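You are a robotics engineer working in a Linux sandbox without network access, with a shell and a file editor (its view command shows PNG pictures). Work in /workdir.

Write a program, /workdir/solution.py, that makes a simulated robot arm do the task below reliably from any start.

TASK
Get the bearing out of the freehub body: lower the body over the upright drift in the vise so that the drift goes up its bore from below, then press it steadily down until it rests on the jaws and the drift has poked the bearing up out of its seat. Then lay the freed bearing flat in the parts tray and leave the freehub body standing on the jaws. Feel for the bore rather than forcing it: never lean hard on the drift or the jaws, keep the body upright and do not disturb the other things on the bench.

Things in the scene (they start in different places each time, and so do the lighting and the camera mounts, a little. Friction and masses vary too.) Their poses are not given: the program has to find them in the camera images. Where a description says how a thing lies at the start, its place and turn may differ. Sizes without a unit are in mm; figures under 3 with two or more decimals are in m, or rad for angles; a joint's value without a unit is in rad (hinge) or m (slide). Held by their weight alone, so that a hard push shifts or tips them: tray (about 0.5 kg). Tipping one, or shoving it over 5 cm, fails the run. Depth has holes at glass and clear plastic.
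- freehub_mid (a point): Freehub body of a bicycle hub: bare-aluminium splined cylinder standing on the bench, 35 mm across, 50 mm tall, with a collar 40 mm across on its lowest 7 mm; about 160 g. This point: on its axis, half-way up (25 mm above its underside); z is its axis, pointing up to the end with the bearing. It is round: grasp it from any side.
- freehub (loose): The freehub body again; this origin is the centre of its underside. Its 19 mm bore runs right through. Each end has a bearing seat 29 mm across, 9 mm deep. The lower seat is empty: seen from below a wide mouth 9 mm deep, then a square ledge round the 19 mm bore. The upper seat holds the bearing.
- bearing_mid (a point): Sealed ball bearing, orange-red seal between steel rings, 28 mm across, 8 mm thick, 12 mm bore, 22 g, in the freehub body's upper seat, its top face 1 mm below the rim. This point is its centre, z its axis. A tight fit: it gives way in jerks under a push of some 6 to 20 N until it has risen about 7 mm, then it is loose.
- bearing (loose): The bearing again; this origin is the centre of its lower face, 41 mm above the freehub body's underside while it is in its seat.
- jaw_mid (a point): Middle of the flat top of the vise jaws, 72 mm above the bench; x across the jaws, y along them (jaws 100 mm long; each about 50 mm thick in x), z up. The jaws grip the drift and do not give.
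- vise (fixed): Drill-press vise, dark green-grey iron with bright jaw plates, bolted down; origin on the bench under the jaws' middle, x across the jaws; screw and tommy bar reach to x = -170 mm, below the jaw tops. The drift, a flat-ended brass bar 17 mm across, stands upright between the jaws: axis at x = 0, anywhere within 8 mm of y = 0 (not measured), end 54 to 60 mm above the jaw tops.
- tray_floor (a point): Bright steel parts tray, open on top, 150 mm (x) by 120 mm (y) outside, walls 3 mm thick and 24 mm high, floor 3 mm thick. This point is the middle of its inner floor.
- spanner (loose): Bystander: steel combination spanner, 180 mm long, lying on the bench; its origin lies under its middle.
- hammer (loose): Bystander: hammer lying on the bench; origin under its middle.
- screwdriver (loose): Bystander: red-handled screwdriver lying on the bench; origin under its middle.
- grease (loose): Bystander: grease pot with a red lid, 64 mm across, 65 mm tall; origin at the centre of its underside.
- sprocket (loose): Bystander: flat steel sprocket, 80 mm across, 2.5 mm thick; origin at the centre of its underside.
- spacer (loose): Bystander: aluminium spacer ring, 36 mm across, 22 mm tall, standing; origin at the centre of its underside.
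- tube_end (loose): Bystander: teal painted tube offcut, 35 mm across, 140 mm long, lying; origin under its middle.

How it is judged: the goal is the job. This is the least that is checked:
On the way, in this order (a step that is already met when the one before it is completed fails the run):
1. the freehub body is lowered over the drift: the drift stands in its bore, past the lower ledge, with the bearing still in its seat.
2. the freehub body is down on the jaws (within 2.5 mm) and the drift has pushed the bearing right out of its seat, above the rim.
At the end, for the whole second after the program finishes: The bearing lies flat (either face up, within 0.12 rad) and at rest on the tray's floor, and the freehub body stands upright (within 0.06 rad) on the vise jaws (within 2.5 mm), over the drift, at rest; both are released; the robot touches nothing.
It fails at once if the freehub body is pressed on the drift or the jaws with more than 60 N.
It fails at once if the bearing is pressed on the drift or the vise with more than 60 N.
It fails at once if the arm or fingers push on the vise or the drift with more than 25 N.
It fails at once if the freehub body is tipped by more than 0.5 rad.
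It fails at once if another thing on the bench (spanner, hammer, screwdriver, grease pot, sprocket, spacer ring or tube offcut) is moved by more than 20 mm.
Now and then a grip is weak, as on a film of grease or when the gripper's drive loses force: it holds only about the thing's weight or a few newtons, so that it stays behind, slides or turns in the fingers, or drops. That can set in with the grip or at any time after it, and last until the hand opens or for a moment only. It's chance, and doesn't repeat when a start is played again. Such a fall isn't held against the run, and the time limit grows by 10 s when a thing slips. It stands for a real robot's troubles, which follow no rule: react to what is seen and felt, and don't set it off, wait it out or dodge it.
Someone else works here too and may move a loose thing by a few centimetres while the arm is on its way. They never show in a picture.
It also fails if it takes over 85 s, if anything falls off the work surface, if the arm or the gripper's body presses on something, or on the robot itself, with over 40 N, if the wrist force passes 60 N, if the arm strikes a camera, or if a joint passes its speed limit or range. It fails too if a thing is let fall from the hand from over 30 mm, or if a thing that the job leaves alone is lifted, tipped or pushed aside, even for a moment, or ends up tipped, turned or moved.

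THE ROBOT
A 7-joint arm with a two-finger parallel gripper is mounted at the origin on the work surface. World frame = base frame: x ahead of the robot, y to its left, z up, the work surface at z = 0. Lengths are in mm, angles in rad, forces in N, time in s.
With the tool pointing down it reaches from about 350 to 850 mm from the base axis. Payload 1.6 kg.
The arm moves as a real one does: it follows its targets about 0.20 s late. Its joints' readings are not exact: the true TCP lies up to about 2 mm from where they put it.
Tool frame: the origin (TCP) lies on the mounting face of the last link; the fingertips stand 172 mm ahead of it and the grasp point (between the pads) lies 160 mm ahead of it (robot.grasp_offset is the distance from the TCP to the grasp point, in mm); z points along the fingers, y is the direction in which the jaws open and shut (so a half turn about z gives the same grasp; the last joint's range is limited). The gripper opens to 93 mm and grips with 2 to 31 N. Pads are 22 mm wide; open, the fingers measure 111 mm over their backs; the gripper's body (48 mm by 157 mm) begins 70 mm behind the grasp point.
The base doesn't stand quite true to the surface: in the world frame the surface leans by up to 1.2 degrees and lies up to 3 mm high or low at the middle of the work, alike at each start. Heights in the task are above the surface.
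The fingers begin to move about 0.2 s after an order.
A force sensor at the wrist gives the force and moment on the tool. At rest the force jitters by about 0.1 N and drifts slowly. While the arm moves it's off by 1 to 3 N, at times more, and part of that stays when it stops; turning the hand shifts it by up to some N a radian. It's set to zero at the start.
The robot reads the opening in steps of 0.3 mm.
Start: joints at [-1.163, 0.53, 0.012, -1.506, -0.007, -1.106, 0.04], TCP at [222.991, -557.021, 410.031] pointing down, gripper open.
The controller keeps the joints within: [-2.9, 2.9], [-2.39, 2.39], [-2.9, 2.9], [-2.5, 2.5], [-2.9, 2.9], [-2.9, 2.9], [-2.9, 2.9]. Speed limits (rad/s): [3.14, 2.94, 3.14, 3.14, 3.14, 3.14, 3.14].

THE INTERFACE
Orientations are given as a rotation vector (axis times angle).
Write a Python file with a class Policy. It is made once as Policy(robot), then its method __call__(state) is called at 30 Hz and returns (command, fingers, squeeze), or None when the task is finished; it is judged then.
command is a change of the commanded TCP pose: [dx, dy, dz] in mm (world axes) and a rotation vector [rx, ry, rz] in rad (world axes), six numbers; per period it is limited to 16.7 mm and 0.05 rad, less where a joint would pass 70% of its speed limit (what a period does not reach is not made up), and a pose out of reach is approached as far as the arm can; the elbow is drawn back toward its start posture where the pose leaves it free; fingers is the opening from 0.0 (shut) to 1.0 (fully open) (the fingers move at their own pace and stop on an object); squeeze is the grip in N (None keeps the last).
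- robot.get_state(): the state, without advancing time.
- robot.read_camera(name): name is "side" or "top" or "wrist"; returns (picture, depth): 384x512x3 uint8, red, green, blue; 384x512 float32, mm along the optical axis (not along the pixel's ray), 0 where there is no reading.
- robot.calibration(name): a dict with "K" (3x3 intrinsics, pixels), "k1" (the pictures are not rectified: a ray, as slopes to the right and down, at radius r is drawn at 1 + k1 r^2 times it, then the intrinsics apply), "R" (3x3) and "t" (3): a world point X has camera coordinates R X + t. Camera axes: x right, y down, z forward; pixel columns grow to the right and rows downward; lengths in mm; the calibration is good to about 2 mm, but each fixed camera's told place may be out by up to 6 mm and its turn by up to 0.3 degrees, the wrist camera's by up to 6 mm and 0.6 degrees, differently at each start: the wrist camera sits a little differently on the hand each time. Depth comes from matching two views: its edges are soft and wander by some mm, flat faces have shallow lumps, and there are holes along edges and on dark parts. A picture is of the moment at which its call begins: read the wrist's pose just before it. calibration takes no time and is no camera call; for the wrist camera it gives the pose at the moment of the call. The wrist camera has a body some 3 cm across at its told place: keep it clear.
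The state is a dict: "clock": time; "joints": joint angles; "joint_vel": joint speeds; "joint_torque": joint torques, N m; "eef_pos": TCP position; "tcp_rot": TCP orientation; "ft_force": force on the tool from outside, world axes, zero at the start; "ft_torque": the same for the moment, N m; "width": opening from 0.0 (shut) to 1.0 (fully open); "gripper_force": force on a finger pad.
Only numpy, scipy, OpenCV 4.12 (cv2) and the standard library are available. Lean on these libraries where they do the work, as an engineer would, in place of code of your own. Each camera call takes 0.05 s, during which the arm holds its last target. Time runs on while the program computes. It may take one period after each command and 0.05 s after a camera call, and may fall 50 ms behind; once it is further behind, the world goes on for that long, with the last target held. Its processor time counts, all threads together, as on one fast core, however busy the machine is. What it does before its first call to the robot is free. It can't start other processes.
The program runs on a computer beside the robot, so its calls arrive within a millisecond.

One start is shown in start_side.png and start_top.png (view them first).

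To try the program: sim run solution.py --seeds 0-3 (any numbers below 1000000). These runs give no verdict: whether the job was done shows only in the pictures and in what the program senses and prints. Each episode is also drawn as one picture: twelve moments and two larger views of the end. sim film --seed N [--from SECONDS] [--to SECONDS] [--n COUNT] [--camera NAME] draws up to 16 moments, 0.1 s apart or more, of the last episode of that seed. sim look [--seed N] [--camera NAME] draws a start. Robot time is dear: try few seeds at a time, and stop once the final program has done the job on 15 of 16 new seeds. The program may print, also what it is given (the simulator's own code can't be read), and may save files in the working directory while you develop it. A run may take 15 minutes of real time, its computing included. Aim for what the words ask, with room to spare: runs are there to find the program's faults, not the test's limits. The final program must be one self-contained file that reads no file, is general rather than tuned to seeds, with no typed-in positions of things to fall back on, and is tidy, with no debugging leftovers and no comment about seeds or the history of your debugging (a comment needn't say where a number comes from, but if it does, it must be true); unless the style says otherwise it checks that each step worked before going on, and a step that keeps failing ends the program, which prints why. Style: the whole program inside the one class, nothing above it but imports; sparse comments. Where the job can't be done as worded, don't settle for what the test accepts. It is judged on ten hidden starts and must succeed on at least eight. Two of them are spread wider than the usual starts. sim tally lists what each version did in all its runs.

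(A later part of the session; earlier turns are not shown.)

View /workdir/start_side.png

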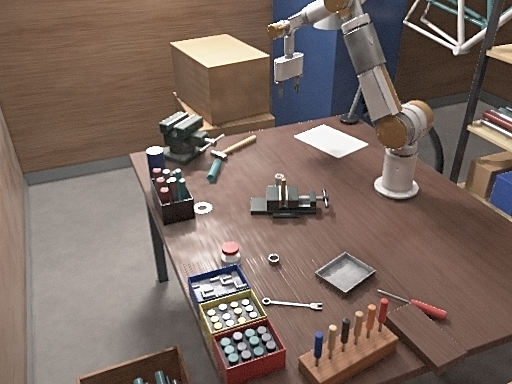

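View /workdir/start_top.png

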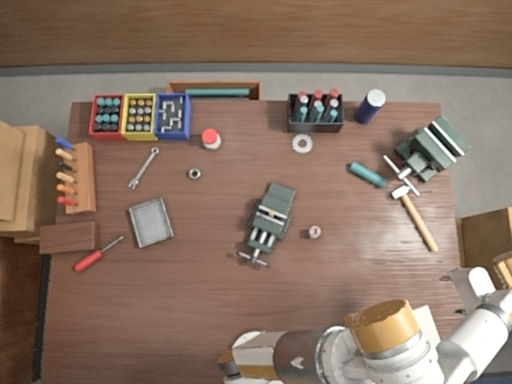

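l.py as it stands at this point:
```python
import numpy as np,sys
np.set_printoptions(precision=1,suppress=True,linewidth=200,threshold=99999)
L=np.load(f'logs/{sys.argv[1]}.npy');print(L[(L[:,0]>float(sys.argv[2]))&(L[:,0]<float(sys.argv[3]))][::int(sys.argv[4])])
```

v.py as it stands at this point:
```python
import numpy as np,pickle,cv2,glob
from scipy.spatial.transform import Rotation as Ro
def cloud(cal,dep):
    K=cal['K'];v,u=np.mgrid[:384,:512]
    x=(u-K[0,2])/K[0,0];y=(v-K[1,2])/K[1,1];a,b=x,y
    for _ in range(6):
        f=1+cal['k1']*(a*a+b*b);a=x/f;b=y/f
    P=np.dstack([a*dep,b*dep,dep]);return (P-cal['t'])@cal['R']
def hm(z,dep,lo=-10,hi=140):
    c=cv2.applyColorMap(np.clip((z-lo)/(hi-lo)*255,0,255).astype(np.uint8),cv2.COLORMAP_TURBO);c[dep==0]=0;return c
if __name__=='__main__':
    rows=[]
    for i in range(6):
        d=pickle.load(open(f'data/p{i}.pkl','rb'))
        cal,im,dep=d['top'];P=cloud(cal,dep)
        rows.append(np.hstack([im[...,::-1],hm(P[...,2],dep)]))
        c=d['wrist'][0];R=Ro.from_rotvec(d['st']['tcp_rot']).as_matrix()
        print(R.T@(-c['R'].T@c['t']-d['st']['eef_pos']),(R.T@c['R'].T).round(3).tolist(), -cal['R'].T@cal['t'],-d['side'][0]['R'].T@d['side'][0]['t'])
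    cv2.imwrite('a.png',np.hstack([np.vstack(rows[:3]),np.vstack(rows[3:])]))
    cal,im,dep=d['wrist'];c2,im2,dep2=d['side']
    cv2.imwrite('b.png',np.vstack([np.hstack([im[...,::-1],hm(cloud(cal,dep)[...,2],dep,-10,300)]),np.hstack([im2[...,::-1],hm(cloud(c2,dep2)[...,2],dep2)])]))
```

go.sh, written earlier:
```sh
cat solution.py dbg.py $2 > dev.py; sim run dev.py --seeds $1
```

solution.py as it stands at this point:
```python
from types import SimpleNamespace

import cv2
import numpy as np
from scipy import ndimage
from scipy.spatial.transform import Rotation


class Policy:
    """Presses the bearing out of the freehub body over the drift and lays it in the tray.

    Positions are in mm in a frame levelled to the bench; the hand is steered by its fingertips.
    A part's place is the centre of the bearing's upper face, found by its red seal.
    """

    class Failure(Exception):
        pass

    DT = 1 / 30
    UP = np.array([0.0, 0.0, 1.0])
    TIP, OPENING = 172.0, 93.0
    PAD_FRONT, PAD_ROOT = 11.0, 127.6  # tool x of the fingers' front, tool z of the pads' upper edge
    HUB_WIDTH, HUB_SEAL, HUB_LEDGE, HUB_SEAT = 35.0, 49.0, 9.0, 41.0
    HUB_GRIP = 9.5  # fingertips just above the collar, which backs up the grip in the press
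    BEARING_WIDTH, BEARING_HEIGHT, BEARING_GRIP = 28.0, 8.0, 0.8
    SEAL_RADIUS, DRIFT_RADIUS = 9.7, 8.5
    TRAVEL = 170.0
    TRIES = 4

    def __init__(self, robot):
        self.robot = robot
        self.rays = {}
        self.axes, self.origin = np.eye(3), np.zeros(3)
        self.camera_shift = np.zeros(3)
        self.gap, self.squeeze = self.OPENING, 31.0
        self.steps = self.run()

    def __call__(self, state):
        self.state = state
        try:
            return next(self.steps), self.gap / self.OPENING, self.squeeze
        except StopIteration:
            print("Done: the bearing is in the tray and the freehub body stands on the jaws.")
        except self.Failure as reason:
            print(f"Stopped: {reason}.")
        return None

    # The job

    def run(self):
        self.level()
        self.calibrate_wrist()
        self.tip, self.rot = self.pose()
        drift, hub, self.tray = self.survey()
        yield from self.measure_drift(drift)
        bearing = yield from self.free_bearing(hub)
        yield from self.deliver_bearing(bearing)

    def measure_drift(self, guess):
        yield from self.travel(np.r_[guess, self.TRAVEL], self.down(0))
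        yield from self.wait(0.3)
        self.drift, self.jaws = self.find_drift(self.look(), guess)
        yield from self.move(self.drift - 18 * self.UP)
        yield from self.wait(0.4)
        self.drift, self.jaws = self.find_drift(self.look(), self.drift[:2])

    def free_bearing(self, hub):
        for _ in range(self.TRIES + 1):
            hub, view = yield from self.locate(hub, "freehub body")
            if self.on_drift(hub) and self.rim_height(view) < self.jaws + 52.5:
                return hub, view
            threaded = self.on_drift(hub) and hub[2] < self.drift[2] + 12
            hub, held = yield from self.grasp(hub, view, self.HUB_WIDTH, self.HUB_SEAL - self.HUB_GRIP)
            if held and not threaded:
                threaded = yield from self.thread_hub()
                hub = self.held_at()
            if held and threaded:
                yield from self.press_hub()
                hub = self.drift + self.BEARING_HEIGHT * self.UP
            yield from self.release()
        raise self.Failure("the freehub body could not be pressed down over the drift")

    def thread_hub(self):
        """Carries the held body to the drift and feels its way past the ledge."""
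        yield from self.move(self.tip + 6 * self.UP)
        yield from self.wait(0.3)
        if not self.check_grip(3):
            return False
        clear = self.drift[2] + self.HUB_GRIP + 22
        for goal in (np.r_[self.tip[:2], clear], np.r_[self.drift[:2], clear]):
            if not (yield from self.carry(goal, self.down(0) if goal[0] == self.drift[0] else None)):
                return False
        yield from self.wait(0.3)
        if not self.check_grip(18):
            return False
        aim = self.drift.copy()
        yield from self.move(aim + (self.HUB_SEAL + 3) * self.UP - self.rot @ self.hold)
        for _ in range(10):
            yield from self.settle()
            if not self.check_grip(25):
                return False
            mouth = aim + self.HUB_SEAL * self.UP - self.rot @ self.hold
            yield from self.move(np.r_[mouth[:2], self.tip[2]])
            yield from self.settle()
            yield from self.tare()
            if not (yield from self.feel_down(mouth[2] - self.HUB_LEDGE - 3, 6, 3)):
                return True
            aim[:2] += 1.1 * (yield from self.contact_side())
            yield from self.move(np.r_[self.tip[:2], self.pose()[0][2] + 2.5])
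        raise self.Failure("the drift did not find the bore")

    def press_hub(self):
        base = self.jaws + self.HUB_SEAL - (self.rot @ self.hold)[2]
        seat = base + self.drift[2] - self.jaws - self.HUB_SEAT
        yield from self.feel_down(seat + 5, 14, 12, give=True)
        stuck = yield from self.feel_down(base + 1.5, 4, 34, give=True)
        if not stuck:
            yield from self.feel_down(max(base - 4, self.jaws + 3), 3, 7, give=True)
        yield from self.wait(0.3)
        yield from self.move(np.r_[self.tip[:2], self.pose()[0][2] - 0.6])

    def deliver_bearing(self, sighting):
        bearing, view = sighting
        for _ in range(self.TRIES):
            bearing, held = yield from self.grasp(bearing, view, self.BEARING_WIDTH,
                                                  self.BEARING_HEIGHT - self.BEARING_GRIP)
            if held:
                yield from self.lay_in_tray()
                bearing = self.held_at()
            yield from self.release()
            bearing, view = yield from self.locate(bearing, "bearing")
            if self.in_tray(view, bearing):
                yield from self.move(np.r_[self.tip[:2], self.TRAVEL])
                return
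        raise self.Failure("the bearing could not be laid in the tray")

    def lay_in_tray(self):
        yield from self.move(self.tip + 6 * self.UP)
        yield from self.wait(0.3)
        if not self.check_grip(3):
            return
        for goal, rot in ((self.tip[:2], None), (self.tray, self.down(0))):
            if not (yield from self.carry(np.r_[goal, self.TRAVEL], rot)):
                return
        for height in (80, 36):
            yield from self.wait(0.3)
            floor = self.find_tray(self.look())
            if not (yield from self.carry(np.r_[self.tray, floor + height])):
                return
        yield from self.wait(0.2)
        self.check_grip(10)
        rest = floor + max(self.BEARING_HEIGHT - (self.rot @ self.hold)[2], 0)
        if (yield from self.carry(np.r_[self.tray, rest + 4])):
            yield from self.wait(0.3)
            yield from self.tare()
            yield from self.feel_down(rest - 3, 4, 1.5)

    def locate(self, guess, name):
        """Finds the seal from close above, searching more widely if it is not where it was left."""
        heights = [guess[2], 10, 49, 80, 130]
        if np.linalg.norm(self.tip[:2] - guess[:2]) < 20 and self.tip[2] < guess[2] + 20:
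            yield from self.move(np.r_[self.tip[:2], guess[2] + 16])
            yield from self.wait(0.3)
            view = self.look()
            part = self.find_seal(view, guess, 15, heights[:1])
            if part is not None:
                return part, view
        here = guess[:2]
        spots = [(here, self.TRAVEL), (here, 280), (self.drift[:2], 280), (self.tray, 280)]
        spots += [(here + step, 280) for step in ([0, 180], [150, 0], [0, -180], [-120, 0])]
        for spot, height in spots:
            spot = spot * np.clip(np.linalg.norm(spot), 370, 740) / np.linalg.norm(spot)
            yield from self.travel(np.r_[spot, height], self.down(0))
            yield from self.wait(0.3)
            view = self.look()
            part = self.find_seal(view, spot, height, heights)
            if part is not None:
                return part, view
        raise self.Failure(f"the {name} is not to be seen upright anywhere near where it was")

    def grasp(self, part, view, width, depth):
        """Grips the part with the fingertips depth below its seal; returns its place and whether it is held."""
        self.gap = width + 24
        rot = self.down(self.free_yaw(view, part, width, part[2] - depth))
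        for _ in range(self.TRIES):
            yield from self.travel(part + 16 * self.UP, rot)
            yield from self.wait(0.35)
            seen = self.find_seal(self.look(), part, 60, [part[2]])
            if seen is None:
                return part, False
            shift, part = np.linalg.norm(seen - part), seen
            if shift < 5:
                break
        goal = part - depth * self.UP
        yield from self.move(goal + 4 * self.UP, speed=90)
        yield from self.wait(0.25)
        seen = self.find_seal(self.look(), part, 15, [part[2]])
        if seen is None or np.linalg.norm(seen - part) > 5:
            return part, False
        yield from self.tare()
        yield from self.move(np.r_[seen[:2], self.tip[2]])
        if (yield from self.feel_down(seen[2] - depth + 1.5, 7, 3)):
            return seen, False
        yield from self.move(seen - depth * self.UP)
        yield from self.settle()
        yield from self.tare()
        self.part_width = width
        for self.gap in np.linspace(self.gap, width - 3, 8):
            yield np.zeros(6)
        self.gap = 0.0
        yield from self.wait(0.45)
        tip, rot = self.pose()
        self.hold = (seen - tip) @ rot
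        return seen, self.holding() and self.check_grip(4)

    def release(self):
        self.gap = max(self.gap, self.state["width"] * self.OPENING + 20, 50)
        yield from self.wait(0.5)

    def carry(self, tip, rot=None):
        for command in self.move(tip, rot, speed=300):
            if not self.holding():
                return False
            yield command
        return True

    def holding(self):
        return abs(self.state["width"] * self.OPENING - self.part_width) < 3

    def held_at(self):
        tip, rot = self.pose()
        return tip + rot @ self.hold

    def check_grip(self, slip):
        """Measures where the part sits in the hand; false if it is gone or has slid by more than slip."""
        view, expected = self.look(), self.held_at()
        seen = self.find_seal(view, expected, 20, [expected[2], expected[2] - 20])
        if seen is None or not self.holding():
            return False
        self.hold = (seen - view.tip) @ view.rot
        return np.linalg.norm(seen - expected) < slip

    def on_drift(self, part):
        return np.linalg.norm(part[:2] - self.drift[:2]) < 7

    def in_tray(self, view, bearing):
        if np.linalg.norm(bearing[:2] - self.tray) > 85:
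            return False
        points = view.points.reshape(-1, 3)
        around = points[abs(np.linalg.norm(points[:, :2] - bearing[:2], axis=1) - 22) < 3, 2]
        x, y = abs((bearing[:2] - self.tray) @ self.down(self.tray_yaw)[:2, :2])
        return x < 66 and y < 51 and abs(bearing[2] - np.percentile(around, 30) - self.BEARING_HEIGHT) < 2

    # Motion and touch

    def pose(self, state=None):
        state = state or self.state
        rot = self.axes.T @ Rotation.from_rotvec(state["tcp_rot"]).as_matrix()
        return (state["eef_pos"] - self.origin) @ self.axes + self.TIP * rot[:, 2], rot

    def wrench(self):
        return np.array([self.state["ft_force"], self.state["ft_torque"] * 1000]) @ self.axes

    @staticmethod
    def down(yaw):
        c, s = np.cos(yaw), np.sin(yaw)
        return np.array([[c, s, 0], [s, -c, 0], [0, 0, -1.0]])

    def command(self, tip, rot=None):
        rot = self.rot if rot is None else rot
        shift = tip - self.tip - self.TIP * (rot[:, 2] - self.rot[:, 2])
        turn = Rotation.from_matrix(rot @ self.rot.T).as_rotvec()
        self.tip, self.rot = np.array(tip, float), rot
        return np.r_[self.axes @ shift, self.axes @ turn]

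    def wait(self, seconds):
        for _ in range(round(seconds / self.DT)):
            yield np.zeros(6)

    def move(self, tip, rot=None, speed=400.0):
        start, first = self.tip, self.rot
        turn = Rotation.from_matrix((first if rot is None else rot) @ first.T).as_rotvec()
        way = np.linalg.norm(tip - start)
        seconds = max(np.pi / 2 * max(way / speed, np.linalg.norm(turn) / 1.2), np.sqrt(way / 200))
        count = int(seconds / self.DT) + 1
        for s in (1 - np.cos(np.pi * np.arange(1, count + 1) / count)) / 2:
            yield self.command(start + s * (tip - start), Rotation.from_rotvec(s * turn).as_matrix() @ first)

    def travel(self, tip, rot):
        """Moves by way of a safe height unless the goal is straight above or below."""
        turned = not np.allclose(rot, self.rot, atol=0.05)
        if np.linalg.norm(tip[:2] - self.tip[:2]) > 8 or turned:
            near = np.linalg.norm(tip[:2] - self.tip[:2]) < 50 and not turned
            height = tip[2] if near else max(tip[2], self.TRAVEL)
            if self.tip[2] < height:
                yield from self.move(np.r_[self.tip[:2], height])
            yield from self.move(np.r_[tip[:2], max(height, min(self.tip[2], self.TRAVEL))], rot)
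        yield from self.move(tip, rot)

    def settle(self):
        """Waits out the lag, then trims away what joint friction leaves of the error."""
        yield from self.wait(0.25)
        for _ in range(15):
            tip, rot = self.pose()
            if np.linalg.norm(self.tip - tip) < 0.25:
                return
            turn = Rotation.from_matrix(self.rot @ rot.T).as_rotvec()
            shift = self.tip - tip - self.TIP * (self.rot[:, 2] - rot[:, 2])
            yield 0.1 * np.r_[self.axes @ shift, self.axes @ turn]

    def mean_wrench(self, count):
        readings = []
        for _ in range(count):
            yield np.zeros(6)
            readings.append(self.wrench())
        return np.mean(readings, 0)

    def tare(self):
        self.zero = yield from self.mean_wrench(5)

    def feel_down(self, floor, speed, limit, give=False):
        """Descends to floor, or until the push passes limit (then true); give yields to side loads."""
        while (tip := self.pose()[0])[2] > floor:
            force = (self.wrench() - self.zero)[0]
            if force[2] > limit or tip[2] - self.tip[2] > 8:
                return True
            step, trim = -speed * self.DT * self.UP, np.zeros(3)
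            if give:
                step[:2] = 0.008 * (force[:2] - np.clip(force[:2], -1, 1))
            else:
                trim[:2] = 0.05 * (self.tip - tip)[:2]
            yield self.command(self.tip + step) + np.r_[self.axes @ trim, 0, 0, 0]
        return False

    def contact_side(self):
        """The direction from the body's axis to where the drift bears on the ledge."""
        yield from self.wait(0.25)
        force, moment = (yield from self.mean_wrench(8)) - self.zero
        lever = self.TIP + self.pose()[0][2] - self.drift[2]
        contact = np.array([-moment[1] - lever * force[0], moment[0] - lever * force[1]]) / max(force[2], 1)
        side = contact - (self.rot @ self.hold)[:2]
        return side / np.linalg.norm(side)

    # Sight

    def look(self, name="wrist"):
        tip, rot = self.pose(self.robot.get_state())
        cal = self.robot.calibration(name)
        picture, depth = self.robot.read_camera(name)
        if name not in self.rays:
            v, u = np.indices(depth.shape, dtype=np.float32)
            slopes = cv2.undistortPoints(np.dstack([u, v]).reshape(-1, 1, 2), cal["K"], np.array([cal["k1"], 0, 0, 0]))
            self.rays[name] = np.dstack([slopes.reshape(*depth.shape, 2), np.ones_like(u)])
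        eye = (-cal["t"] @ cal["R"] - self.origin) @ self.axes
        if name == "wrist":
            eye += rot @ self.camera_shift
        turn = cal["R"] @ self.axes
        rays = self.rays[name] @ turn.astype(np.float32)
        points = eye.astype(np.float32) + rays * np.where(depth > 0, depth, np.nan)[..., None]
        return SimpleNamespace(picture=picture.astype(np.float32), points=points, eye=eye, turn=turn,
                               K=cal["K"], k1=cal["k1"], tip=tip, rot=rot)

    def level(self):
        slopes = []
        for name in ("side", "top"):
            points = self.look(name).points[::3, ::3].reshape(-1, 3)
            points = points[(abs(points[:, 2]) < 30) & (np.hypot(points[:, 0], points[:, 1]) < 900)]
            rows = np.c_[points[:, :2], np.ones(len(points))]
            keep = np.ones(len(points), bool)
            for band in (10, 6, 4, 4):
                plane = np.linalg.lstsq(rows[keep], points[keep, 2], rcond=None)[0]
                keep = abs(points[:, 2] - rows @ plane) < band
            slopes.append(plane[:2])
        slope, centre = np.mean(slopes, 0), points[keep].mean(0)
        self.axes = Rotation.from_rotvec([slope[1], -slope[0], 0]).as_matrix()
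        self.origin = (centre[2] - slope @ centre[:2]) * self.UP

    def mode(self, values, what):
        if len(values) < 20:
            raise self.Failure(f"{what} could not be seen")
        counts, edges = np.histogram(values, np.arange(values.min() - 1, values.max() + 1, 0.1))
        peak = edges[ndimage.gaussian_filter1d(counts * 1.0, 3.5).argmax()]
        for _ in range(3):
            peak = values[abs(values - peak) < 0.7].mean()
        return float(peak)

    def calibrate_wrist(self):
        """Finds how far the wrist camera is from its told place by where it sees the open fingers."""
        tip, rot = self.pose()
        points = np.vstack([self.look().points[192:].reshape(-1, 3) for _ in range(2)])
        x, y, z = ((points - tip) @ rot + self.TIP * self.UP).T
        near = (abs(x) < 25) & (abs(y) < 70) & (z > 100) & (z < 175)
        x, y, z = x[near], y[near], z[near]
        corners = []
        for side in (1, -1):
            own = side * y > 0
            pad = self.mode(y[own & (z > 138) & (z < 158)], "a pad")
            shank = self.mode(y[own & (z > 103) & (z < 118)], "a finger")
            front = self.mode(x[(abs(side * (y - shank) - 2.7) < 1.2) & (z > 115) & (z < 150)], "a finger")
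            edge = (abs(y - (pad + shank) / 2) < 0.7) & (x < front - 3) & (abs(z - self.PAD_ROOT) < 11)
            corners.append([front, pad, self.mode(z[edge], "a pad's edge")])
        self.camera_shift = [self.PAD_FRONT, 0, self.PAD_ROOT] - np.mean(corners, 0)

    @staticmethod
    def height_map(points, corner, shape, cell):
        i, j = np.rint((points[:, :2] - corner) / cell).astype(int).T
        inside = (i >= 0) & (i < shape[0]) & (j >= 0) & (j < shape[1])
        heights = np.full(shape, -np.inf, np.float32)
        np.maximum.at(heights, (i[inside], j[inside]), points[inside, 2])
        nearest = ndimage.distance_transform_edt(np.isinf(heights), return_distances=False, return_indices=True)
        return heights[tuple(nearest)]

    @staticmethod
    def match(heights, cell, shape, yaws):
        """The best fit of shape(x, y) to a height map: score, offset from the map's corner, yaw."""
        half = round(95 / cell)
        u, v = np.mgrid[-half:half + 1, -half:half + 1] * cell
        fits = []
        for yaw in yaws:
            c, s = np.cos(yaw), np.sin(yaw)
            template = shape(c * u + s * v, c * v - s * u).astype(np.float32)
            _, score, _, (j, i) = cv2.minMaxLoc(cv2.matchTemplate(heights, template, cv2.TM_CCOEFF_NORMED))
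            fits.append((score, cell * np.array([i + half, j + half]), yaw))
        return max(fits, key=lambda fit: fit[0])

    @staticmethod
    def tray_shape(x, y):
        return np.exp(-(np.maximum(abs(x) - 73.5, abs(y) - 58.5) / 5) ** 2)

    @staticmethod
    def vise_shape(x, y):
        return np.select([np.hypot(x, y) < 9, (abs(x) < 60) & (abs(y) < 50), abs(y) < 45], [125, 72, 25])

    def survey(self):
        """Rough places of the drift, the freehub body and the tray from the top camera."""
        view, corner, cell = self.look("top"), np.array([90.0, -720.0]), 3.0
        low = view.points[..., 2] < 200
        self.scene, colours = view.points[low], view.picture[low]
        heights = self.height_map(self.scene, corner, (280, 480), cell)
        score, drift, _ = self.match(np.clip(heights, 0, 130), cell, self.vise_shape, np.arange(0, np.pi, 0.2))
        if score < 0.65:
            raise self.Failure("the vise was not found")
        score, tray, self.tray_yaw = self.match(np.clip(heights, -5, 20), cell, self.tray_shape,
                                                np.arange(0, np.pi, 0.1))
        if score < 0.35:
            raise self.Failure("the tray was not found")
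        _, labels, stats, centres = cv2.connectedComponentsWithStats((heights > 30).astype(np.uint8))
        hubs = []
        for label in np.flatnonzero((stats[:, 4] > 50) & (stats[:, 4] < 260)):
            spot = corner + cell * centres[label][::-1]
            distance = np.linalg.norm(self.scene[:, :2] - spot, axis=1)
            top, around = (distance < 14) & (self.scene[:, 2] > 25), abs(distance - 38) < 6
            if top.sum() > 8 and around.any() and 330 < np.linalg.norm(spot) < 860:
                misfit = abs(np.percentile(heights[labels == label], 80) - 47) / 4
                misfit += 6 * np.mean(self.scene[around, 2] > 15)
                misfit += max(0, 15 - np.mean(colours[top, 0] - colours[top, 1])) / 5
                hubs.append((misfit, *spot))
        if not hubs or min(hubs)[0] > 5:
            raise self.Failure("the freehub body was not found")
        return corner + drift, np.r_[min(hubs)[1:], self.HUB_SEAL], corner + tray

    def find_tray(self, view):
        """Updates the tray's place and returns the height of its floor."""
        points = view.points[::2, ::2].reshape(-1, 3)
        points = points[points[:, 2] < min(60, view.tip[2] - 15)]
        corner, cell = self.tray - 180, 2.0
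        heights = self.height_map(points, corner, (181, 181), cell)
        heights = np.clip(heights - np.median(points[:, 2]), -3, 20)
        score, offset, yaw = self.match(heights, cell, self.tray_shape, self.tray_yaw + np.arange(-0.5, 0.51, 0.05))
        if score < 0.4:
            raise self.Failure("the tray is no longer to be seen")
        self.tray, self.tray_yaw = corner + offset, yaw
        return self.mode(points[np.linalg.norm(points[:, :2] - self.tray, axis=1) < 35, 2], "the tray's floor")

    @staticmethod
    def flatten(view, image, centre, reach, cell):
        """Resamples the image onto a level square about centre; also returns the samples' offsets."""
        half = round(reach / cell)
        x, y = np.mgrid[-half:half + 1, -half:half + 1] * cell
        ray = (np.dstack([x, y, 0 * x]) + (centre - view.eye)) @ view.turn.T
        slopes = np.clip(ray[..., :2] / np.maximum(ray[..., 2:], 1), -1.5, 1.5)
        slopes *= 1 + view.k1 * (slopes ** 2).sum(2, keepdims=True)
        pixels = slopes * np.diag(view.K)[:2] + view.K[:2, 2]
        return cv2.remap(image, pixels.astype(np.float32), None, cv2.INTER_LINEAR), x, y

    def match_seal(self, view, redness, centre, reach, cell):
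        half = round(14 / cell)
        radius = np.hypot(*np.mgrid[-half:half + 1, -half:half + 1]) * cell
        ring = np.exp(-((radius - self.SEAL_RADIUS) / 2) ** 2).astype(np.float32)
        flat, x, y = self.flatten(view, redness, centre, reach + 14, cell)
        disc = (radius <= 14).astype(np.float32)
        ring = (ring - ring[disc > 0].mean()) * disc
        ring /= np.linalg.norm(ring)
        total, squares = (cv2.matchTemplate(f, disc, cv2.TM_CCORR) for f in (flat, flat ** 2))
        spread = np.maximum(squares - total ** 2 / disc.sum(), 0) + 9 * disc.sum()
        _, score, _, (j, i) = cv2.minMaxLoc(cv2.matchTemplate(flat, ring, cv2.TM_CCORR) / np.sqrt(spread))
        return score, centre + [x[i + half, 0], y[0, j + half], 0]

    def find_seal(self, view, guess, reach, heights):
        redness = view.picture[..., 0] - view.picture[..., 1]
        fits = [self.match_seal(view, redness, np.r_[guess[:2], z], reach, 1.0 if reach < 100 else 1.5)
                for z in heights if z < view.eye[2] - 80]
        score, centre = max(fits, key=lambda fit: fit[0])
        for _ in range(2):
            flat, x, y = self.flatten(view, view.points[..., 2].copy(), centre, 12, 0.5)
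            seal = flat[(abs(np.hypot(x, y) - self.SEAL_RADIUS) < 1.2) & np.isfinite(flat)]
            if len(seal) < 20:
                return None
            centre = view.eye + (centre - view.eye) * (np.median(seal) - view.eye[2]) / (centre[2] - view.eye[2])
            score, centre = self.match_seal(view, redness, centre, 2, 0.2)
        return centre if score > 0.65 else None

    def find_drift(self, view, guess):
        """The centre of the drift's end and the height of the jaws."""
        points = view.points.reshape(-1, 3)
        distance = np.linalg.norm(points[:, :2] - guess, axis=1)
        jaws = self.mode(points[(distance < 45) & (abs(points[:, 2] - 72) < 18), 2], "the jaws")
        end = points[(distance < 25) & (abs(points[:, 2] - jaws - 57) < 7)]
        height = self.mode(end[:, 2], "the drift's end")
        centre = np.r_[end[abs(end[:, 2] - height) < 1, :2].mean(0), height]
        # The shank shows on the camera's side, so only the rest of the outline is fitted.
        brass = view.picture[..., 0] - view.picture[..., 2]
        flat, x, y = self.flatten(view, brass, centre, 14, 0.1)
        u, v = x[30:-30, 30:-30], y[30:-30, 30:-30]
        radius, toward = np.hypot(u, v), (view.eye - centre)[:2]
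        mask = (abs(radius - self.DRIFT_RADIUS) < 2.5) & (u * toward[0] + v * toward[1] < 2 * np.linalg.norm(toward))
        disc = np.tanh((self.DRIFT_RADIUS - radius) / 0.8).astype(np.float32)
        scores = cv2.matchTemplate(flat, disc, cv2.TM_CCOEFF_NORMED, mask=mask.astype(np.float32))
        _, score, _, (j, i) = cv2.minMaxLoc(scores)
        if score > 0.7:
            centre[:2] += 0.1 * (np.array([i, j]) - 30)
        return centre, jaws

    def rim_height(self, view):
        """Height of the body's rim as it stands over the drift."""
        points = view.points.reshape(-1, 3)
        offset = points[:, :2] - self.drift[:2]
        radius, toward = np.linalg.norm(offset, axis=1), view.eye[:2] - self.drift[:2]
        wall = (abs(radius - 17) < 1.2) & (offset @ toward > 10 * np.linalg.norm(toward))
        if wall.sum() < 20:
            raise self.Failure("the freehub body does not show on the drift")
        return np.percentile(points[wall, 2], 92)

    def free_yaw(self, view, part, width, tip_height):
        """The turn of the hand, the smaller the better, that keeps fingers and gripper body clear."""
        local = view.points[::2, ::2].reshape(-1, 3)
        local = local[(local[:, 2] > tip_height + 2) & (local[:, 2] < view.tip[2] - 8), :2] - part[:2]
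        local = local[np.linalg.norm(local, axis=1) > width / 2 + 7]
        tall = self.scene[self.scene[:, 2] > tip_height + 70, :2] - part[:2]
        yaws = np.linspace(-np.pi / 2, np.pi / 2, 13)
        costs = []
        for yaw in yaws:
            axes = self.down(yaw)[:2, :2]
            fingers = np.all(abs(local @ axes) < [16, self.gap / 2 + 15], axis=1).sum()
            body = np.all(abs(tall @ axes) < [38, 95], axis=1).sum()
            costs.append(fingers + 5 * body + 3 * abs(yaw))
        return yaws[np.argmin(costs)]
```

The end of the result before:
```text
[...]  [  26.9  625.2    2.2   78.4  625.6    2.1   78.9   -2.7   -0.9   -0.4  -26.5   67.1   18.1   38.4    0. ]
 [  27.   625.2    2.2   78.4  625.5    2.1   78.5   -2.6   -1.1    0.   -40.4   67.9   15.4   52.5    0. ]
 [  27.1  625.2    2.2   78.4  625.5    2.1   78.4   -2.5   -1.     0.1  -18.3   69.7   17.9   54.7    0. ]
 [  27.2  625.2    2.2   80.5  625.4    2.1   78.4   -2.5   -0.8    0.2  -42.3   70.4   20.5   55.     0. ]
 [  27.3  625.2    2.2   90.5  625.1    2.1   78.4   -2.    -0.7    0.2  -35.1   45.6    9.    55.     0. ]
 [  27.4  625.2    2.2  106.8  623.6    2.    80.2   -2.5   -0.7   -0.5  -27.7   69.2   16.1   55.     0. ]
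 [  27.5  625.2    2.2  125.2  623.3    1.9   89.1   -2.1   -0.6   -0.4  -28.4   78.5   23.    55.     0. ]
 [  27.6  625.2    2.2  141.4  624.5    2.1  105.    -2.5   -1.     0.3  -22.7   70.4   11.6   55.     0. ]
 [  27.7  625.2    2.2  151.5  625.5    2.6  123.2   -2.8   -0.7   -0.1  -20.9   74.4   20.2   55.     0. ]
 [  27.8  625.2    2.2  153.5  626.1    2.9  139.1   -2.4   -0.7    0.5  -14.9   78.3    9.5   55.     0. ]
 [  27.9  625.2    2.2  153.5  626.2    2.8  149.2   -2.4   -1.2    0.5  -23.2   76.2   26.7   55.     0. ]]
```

```bash
cd /workdir; python3 - <<'E'
s=open('solution.py').read()
s=s.replace('''        local = view.points[::2, ::2].reshape(-1, 3)
        local = local[(local[:, 2] > tip_height + 2) & (local[:, 2] < view.tip[2] - 8), :2] - part[:2]
''','''        local = self.surroundings(view)
        local = local[local[:, 2] > tip_height + 2, :2] - part[:2]
''')
s=s.replace('''        points = view.points[::2, ::2].reshape(-1, 3)
        points = points[points[:, 2] < min(60, view.tip[2] - 15)]
''','''        points = self.surroundings(view)
''')
s=s.replace('''    def level(self):''','''    @staticmethod
    def surroundings(view):
        """The points of a wrist view without the hand and the smear along its edges."""
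        hand = cv2.dilate((view.points[..., 2] > view.tip[2] - 3).astype(np.uint8), np.ones((15, 15), np.uint8))
        return view.points[::2, ::2][((hand == 0) & np.isfinite(view.points[..., 2]))[::2, ::2]]

    def level(self):''')
s=s.replace('''        self.gap = max(self.gap, self.state["width"] * self.OPENING + 20, 50)
        yield from self.wait(0.5)
''','''        if self.gap == 0:
            width = self.state["width"] * self.OPENING
            for self.gap in width + np.linspace(0.5, 5, 6):
                yield np.zeros(6)
            self.gap = self.part_width + 24
            yield from self.wait(0.4)
''')
s=s.replace('''        self.gap = width + 24
''','''        self.gap, self.squeeze = width + 24, squeeze
''').replace("def grasp(self, part, view, width, depth):","def grasp(self, part, view, width, depth, squeeze):")
s=s.replace("self.HUB_SEAL - self.HUB_GRIP)","self.HUB_SEAL - self.HUB_GRIP, 31)").replace("self.BEARING_HEIGHT - self.BEARING_GRIP)","self.BEARING_HEIGHT - self.BEARING_GRIP, 15)")
open('solution.py','w').write(s)
E
rm logs/*; bash go.sh 2-9 > o.txt; grep -E "^seed|peaks|Done|Stopp|seal|Error|-> (np.)?False|TAG" o.txt | grep -v feel_down
```

```text
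seed 2: ran (41.45 s, 0.1 s of it while the program computed)
  peaks (forces smoothed over 0.04 s; joint_speed as a share of its limit): {'wrist_N': 11.01, 'joint_speed': 0.22}; upsets: ['tray was moved 19 mm at 33.0 s']
    TAG 423_-108_-353 (array([ 423., -108.]), array([ 504.44, -353.01,   49.  ]), array([477., 396.])) [ 4.35 -0.5   0.07]
    Done: the bearing is in the tray and the freehub body stands on the jaws.
seed 3: ran (40.88 s, 0.1 s of it while the program computed)
  peaks (forces smoothed over 0.04 s; joint_speed as a share of its limit): {'wrist_N': 12.0, 'joint_speed': 0.23}; upsets: ['tray was moved 25 mm at 32.2 s']
    TAG 585_45_-233 (array([585.,  45.]), array([ 577.99, -233.54,   49.  ]), array([462., 327.])) [-0.26  0.24  3.22]
    Done: the bearing is in the tray and the freehub body stands on the jaws.
seed 4: ran (74.38 s, 0.09 s of it while the program computed)
  peaks (forces smoothed over 0.04 s; joint_speed as a share of its limit): {'wrist_N': 8.33, 'joint_speed': 0.22}
    TAG 618_60_355 (array([618.,  60.]), array([415.47, 355.49,  49.  ]), array([ 567., -363.])) [-1.44  0.3  -3.27]
    40.7 in_tray [] -> False tip [ 567.13 -360.99   35.18] F [0.24 0.28 0.54] w51.9 g0 
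    51.5 in_tray [] -> False tip [ 567.16 -351.05   35.29] F [-0.1   0.05  0.21] w51.9 g0 
    62.2 in_tray [] -> False tip [ 567.09 -339.02   35.2 ] F [-0.32 -0.39 -0.01] w51.9 g0 
    73.0 in_tray [] -> False tip [ 567.12 -328.92   35.15] F [ 0.17 -0.23  0.16] w51.9 g0 
    Stopped: the bearing could not be laid in the tray.
seed 5: ran (77.71 s, 0.07 s of it while the program computed)
  peaks (forces smoothed over 0.04 s; joint_speed as a share of its limit): {'wrist_N': 10.47, 'joint_speed': 0.22}
    TAG 606_-135_194 (array([ 606., -135.]), array([512.33, 194.5 ,  49.  ]), array([ 399., -288.])) [-4.34 -1.14 -1.46]
    11.3 check_grip [3] -> False tip [512.32 193.02  14.38] F [-0.02 -0.31 -1.8 ] w34.4 g19 [ -0.67  -0.22 -33.35]
    43.9 in_tray [] -> False tip [ 399.42 -286.03   26.18] F [-0.13  0.08  0.12] w51.9 g0 
    54.9 in_tray [] -> False tip [ 399.29 -275.86   26.61] F [ 0.13  0.07 -0.02] w51.9 g0 
    65.7 in_tray [] -> False tip [ 399.25 -265.83   26.57] F [-0.3  -0.09  0.05] w51.9 g0 
    76.4 in_tray [] -> False tip [ 399.31 -255.83   26.55] F [ 0.14 -0.05 -0.19] w51.9 g0 
    Stopped: the bearing could not be laid in the tray.
seed 6: ran (39.64 s, 0.09 s of it while the program computed)
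  peaks (forces smoothed over 0.04 s; joint_speed as a share of its limit): {'wrist_N': 10.4, 'joint_speed': 0.21}
    TAG 474_-75_-207 (array([474., -75.]), array([ 483.48, -207.42,   49.  ]), array([408., 237.])) [ 0.04 -1.46  5.47]
    Done: the bearing is in the tray and the freehub body stands on the jaws.
seed 7: ran (40.95 s, 0.1 s of it while the program computed)
  peaks (forces smoothed over 0.04 s; joint_speed as a share of its limit): {'wrist_N': 9.38, 'joint_speed': 0.24}
    TAG 519_24_403 (array([519.,  24.]), array([382.05, 403.01,  49.  ]), array([ 456., -270.])) [0.32 2.23 1.86]
    Done: the bearing is in the tray and the freehub body stands on the jaws.
seed 8: ran (40.63 s, 0.08 s of it while the program computed)
  peaks (forces smoothed over 0.04 s; joint_speed as a share of its limit): {'wrist_N': 11.86, 'joint_speed': 0.25}; upsets: ['tray was moved 16 mm at 32.5 s']
    TAG 447_-9_-318 (array([447.,  -9.]), array([ 445.64, -318.09,   49.  ]), array([528., 228.])) [1.61 2.5  1.74]
    Done: the bearing is in the tray and the freehub body stands on the jaws.
seed 9: ran (41.34 s, 0.09 s of it while the program computed)
  peaks (forces smoothed over 0.04 s; joint_speed as a share of its limit): {'wrist_N': 9.32, 'joint_speed': 0.21}; upsets: ['tray was moved 22 mm at 32.9 s']
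    TAG 573_-24_-340 (array([573., -24.]), array([ 554.38, -340.25,   49.  ]), array([369., 303.])) [ 0.   -1.99  2.53]
    35.5  seal [343.9  286.49  44.04] 0.80
    Done: the bearing is in the tray and the freehub body stands on the jaws.
seed 2 drawn, picture: /workdir/pics/film_32_2.png
seed 3 drawn, picture: /workdir/pics/film_32_3.png
seed 4 drawn, picture: /workdir/pics/film_32_4.png
seed 5 drawn, picture: /workdir/pics/film_32_5.png
seed 6 drawn, picture: /workdir/pics/film_32_6.png
seed 7 drawn, picture: /workdir/pics/film_32_7.png
seed 8 drawn, picture: /workdir/pics/film_32_8.png
seed 9 drawn, picture: /workdir/pics/film_32_9.png
```

```bash
cd /workdir; sed -n '/^seed 5: /,/^seed 6: /p' o.txt | head -50;  python3 l.py 606_-135_194 9.5 12.5 2; cat > pv.py <<'E'
import sys,glob
from v import *
L=[pickle.load(open(f,'rb')) for f in sys.argv[1:]]
rows=[np.hstack([l['picture'][...,::-1],hm(np.nan_to_num(l['points'][...,2]),np.isfinite(l['points'][...,2]),-10,140)]) for l in L]
if len(rows)%2:rows.append(rows[0]*0)
cv2.imwrite('a.png',np.vstack([np.hstack(rows[i:i+2]) for i in range(0,len(rows),2)]))
E
python3 pv.py logs/618_60_355_040.7.pkl logs/618_60_355_073.0.pkl logs/573_-24_-340_035.5.pkl logs/606_-135_194_011.3.pkl
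```

View /workdir/a.png

```text
seed 5: ran (77.71 s, 0.07 s of it while the program computed)
  peaks (forces smoothed over 0.04 s; joint_speed as a share of its limit): {'wrist_N': 10.47, 'joint_speed': 0.22}
  printed:
    TAG 606_-135_194 (array([ 606., -135.]), array([512.33, 194.5 ,  49.  ]), array([ 399., -288.])) [-4.34 -1.14 -1.46]
    2.9 find_drift [] -> [array([ 605.21, -128.85,  127.82], dtype=float32), 71.45278930664062] tip [ 605.48 -136.3   170.71] F [-0.4  -1.06  0.12] w93.1 g0 
    3.9 find_drift [] -> [array([ 605.53, -128.63,  127.64], dtype=float32), 71.30611419677734] tip [ 604.87 -129.01  110.68] F [-0.54 -1.    0.02] w93.1 g0 
    6.2 locate [] -> [array([512.14, 192.83,  48.23])] tip [512.68 192.84 170.16] F [-0.43 -1.07 -0.18] w93.1 g0 
    9.5 feel_down [9.76 7.   3.  ] -> False tip [512.25 193.03   9.66] F [-0.35 -0.19  0.13] w59.0 g0 
    10.7 check_grip [4] -> True tip [512.34 193.08   8.45] F [ 0.06 -0.03 -0.01] w34.4 g19 [ -0.17  -0.17 -39.31]
    10.7 grasp [35.  39.5 31. ] -> [array([512.14, 193.06,  47.76]), np.True_] tip [512.34 193.08   8.45] F [ 0.06 -0.03 -0.01] w34.4 g19 
    11.3 check_grip [3] -> False tip [512.32 193.02  14.38] F [-0.02 -0.31 -1.8 ] w34.4 g19 [ -0.67  -0.22 -33.35]
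    12.7 locate [] -> [array([511.66, 193.24,  47.83])] tip [512.28 193.23  63.44] F [-0.44 -0.2  -0.29] w59.0 g0 
    15.2 feel_down [9.73 7.   3.  ] -> False tip [511.61 193.04   9.66] F [-0.33 -0.13  0.27] w59.0 g0 
    16.5 check_grip [4] -> True tip [511.28 193.23   8.29] F [ 0.28  0.13 -0.21] w34.4 g31 [  0.3   -0.21 -39.41]
    16.5 grasp [35.  39.5 31. ] -> [array([511.59, 193.25,  47.73]), np.True_] tip [511.28 193.23   8.29] F [ 0.28  0.13 -0.21] w34.4 g31 
    17.0 check_grip [3] -> True tip [511.65 193.45  14.34] F [ 0.06  0.13 -2.05] w34.4 g31 [  0.31  -0.21 -39.42]
    20.0 check_grip [18] -> True tip [ 605.09 -127.39  159.38] F [ 0.11 -0.29 -2.4 ] w34.4 g31 [  0.29  -0.22 -39.39]
    20.7 check_grip [25] -> True tip [ 605.11 -128.73  140.32] F [ 0.27 -0.31 -2.63] w34.4 g31 [  0.29  -0.22 -39.39]
    23.9 feel_down [125.25   6.     3.  ] -> False tip [ 605.25 -128.85  125.12] F [-0.12  0.07 -0.2 ] w34.4 g31 
    25.8 feel_down [101.25  14.    12.  ] -> False tip [ 605.25 -128.84  100.92] F [-0.22  0.03  0.08] w34.4 g31 
    29.9 feel_down [82.42  4.   34.  ] -> False tip [ 605.17 -128.86   82.4 ] F [-0.6  -0.01  0.44] w34.4 g31 
    30.6 feel_down [76.92  3.    7.  ] -> True tip [ 605.23 -128.95   80.84] F [-1.61  1.46  7.06] w34.4 g31 
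    32.5 locate [] -> [array([ 604.51, -128.03,  135.6 ])] tip [ 604.99 -128.59  150.75] F [-0.11  0.17  2.25] w59.0 g0 
    32.5 rim_height [] -> 122.01991 tip [ 604.99 -128.59  150.75] F [-0.11  0.17  2.25] w59.0 g0 
    34.5 feel_down [129.77   7.     3.  ] -> False tip [ 604.41 -127.99  129.47] F [0.04 0.36 0.2 ] w51.9 g0 
    35.7 check_grip [4] -> True tip [ 604.4  -128.    128.43] F [-0.18 -0.11 -0.16] w27.3 g8 [ 0.06 -0.18 -7.05]
    35.7 grasp [28.   7.2 15. ] -> [array([ 604.46, -128.03,  135.47]), np.True_] tip [ 604.4  -128.    128.43] F [-0.18 -0.11 -0.16] w27.3 g8 
    36.3 check_grip [3] -> True tip [ 604.31 -128.1   134.34] F [ 0.04  0.14 -0.29] w27.3 g8 [ 0.07 -0.18 -7.06]
    38.4 find_tray [] -> 3.273681879043579 tip [ 399.86 -287.3   170.1 ] F [-0.06 -0.13 -0.29] w27.3 g8 
    39.5 find_tray [] -> 3.0902786254882812 tip [ 398.88 -286.39   84.49] F [-0.13 -0.21 -0.1 ] w27.3 g8 
    40.2 check_grip [10] -> True tip [ 398.09 -285.48   39.72] F [-0.04 -0.2  -0.71] w27.3 g8 [ 0.08 -0.18 -7.1 ]
    42.7 feel_down [0.99 4.   1.5 ] -> True tip [ 399.09 -286.06    2.86] F [-0.33  0.44  4.16] w27.3 g9 
    43.9 locate [] -> [array([ 400.07, -275.77,   10.73])] tip [ 399.42 -286.03   26.18] F [-0.13  0.08  0.12] w51.9 g0 
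    43.9 in_tray [] -> False tip [ 399.42 -286.03   26.18] F [-0.13  0.08  0.12] w51.9 g0 
    46.2 feel_down [4.87 7.   3.  ] -> False tip [ 399.81 -275.8     4.85] F [ 0.03 -0.06  0.01] w51.9 g0 
    47.6 check_grip [4] -> True tip [ 400.   -275.59    3.39] F [-0.14  0.34 -0.13] w27.0 g15 [ 0.04 -0.22 -7.27]
    47.6 grasp [28.   7.2 15. ] -> [array([ 400.  , -275.76,   10.57]), np.True_] tip [ 400.   -275.59    3.39] F [-0.14  0.34 -0.13] w27.0 g15 
    48.2 check_grip [3] -> True tip [ 400.26 -275.67    9.45] F [ 0.07  0.16 -0.3 ] w27.0 g15 [ 0.05 -0.22 -7.29]
    49.6 find_tray [] -> 3.2898082733154297 tip [ 398.62 -285.49  169.03] F [-0.27  0.17 -0.39] w27.0 g15 
    50.7 find_tray [] -> 3.0770905017852783 tip [ 399.   -276.5    84.41] F [-0.19  0.25 -0.31] w27.0 g15 
    51.4 check_grip [10] -> True tip [ 398.2  -275.34   39.59] F [-0.27  0.24 -0.84] w27.0 g15 [ 0.04 -0.22 -7.27]
    53.7 feel_down [0.81 4.   1.5 ] -> True tip [ 398.91 -275.91    3.29] F [0.06 0.59 4.73] w27.0 g15 
    54.9 locate [] -> [array([ 398.78, -265.7 ,   10.67])] tip [ 399.29 -275.86   26.61] F [ 0.13  0.07 -0.02] w51.9 g0 
    54.9 in_tray [] -> False tip [ 399.29 -275.86   26.61] F [ 0.13  0.07 -0.02] w51.9 g0 
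    57.1 feel_down [4.92 7.   3.  ] -> False tip [ 398.64 -265.6     4.69] F [ 0.    0.25 -0.15] w51.9 g0 
    58.3 check_grip [4] -> True tip [ 398.52 -265.57    3.4 ] F [ 0.16  0.17 -0.25] w27.0 g15 [ 0.22 -0.09 -7.17]
    58.3 grasp [28.   7.2 15. ] -> [array([ 398.76, -265.69,   10.62]), np.True_] tip [ 398.52 -265.57    3.4 ] F [ 0.16  0.17 -0.25] w27.0 g15 
    58.9 check_grip [3] -> True tip [ 398.71 -265.55    9.43] F [ 0.08  0.04 -0.15] w27.0 g15 [ 0.21 -0.09 -7.16]
    60.4 find_tray [] -> 3.207444906234741 tip [ 398.41 -275.51  168.99] F [-0.16 -0.08  0.2 ] w27.0 g15 
    61.4 find_tray [] -> 3.010159492492676 tip [ 398.86 -266.53   84.33] F [ 0.14 -0.04 -0.03] w27.0 g15 
[[   9.5  512.1  193.1    8.3  512.3  193.     9.4   -0.5   -1.     0.2  -44.2   33.3   33.4   59.     0. ]
 [   9.6  512.1  193.1    8.3  512.2  193.1    9.    -0.4   -0.8    0.2  -36.8   21.    35.1   59.     0. ]
 [   9.6  512.1  193.1    8.3  512.2  193.     8.7   -0.4   -1.     0.3  -49.9   23.6   34.4   59.     0. ]
 [   9.7  512.1  193.1    8.3  512.2  193.     8.5   -0.3   -0.7    0.1  -43.8   23.5   35.    59.     0. ]
 [   9.8  512.1  193.1    8.3  512.3  193.     8.5   -0.6   -0.9    0.2  -31.9   14.4   24.9   59.     0. ]
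 [   9.8  512.1  193.1    8.3  512.3  193.1    8.5   -0.5   -0.8    0.2  -33.8   12.5   28.2   59.     0. ]
 [   9.9  512.1  193.1    8.3  512.3  193.1    8.5   -0.2   -0.8    0.2  -47.8   23.    28.3   59.     0. ]
 [  10.   512.1  193.1    8.3  512.3  193.1    8.5   -0.4   -0.7    0.1  -45.8   19.2   24.3   59.     0. ]
 [  10.   512.1  193.1    8.3  512.4  193.1    8.5   -0.5   -0.8    0.2  -38.4   12.3   31.9   59.     0. ]
 [  10.1  512.1  193.1    8.3  512.3  193.1    8.5   -0.2   -0.8    0.1  -47.8    7.6   44.9   59.     0. ]
 [  10.2  512.1  193.1    8.3  512.4  193.1    8.5   -0.3   -1.     0.3  -38.6   12.3   20.    59.     0. ]
 [  10.2  512.1  193.1    8.3  512.4  193.1    8.5   -0.5   -0.8    0.1  -51.4    5.9   27.7   57.2    0. ]
 [  10.3  512.1  193.1    8.3  512.4  193.1    8.5   -0.4   -1.     0.2  -54.8   10.8   36.7   51.     0. ]
 [  10.4  512.1  193.1    8.3  512.4  193.1    8.5   -0.4   -1.     0.1  -50.1   20.8   35.6   43.6    0. ]
 [  10.4  512.1  193.1    8.3  512.4  193.1    8.4   -0.3   -0.8    0.1 -102.    21.5   28.3   36.     0.3]
 [  10.5  512.1  193.1    8.3  512.4  193.1    8.5   -0.3   -1.1    0.1  -54.3    3.6   17.9   34.7   31. ]
 [  10.6  512.1  193.1    8.3  512.4  193.1    8.5   -0.3   -0.9   -0.   -45.    -2.6   26.1   34.7   31. ]
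 [  10.6  512.1  193.1    8.3  512.4  193.1    8.5   -0.4   -0.8   -0.   -56.3   -6.5   31.3   34.4   26.5]
 [  10.7  512.1  193.1    8.7  512.3  193.1    8.5   -0.3   -0.8    0.1  -49.3  -14.4   36.4   34.4   19. ]
 [  10.8  512.1  193.1   11.3  512.3  193.1    8.4   -0.1   -0.9   -0.2  -44.2  -29.4   40.4   34.4   18.6]
 [  10.9  512.1  193.1   13.9  512.2  193.1    8.5   -0.1   -0.8   -1.3  -30.1  -50.9   30.1   34.4   18.6]
 [  11.   512.1  193.1   14.3  511.7  192.9    8.8   -0.2   -0.6   -1.5  -31.1  -10.    22.1   34.4   18.6]
 [  11.   512.1  193.1   14.3  511.4  192.9   10.2   -0.6   -0.6   -1.5  -35.1   29.4   26.1   34.4   18.6]
 [  11.1  512.1  193.1   14.3  511.7  192.9   12.1   -0.4   -1.    -1.5  -72.3   32.4   35.1   34.4   18.6]
 [  11.2  512.1  193.1   14.3  512.1  193.    13.6   -0.3   -0.9   -1.6  -82.9   37.6   32.    34.4   18.6]
 [  11.2  512.1  193.1   14.3  512.3  193.    14.3   -0.3   -1.2   -1.8 -101.3   21.1   28.    34.4   18.6]
 [  11.3  512.1  193.1   14.3  512.4  193.1   14.5   -0.2   -1.2   -1.7  -99.2    3.    38.5   34.4   18.6]
 [  11.4  512.1  193.1   14.3  512.3  193.1   14.5   -0.2   -1.    -1.6 -103.9   -0.2   37.1   34.4   18.6]
 [  11.5  512.1  193.1   14.3  512.3  193.1   14.5   -0.5   -1.1   -1.7 -111.1   -3.3   30.4   34.4   18.6]
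 [  11.5  512.1  193.1   14.3  512.3  193.1   14.6   -0.4   -1.1   -1.9  -63.3   -4.6   29.5   34.4    3.9]
 [  11.6  512.1  193.1   14.3  512.4  193.1   14.6   -0.1   -0.8    0.   -59.9   14.1   17.9   36.     0. ]
 [  11.7  512.1  193.1   14.3  512.6  193.2   14.7   -0.3   -1.     0.1  -56.5   12.    24.1   37.8    0. ]
 [  11.7  512.1  193.1   14.3  512.6  193.2   14.7   -0.3   -0.8   -0.2  -55.5   16.9   39.7   42.4    0. ]
 [  11.8  512.1  193.1   14.3  512.5  193.2   14.8   -0.5   -1.1   -0.3  -58.    14.6   37.7   54.1    0. ]
 [  11.9  512.1  193.1   14.3  512.5  193.2   14.8   -0.3   -1.1   -0.1  -51.9   16.7   30.9   57.8    0. ]
 [  11.9  512.1  193.1   16.4  512.4  193.2   14.8   -0.4   -0.9   -0.1  -52.4   12.3   25.8   58.7    0. ]
 [  12.   512.1  193.1   22.4  512.3  193.1   14.7   -0.3   -0.7   -0.2  -48.9    6.6   23.2   59.     0. ]
 [  12.1  512.1  193.1   31.4  512.   193.    15.    -0.3   -0.6   -0.5  -58.4   12.1   35.9   59.     0. ]
 [  12.1  512.1  193.1   41.6  511.3  192.7   16.9   -0.5   -0.7   -0.3  -65.     7.5   40.6   59.     0. ]
 [  12.2  512.1  193.1   51.4  511.   192.6   21.9   -0.1   -1.    -0.1  -37.5   -1.8   27.7   59.     0. ]
 [  12.3  512.1  193.1   59.   511.4  192.8   29.9   -0.2   -0.7   -0.4  -70.2   28.2   46.3   59.     0. ]
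 [  12.3  512.1  193.1   63.2  512.2  193.1   39.8   -0.8   -0.6    0.4  -57.3   17.    34.6   59.     0. ]
 [  12.4  512.1  193.1   63.7  513.   193.5   49.6   -0.1   -0.9    0.8  -62.2    5.3   29.2   59.     0. ]
 [  12.5  512.1  193.1   63.7  513.6  193.8   57.4   -0.1   -0.5    0.7  -51.2   16.2   25.5   59.     0. ]]
```

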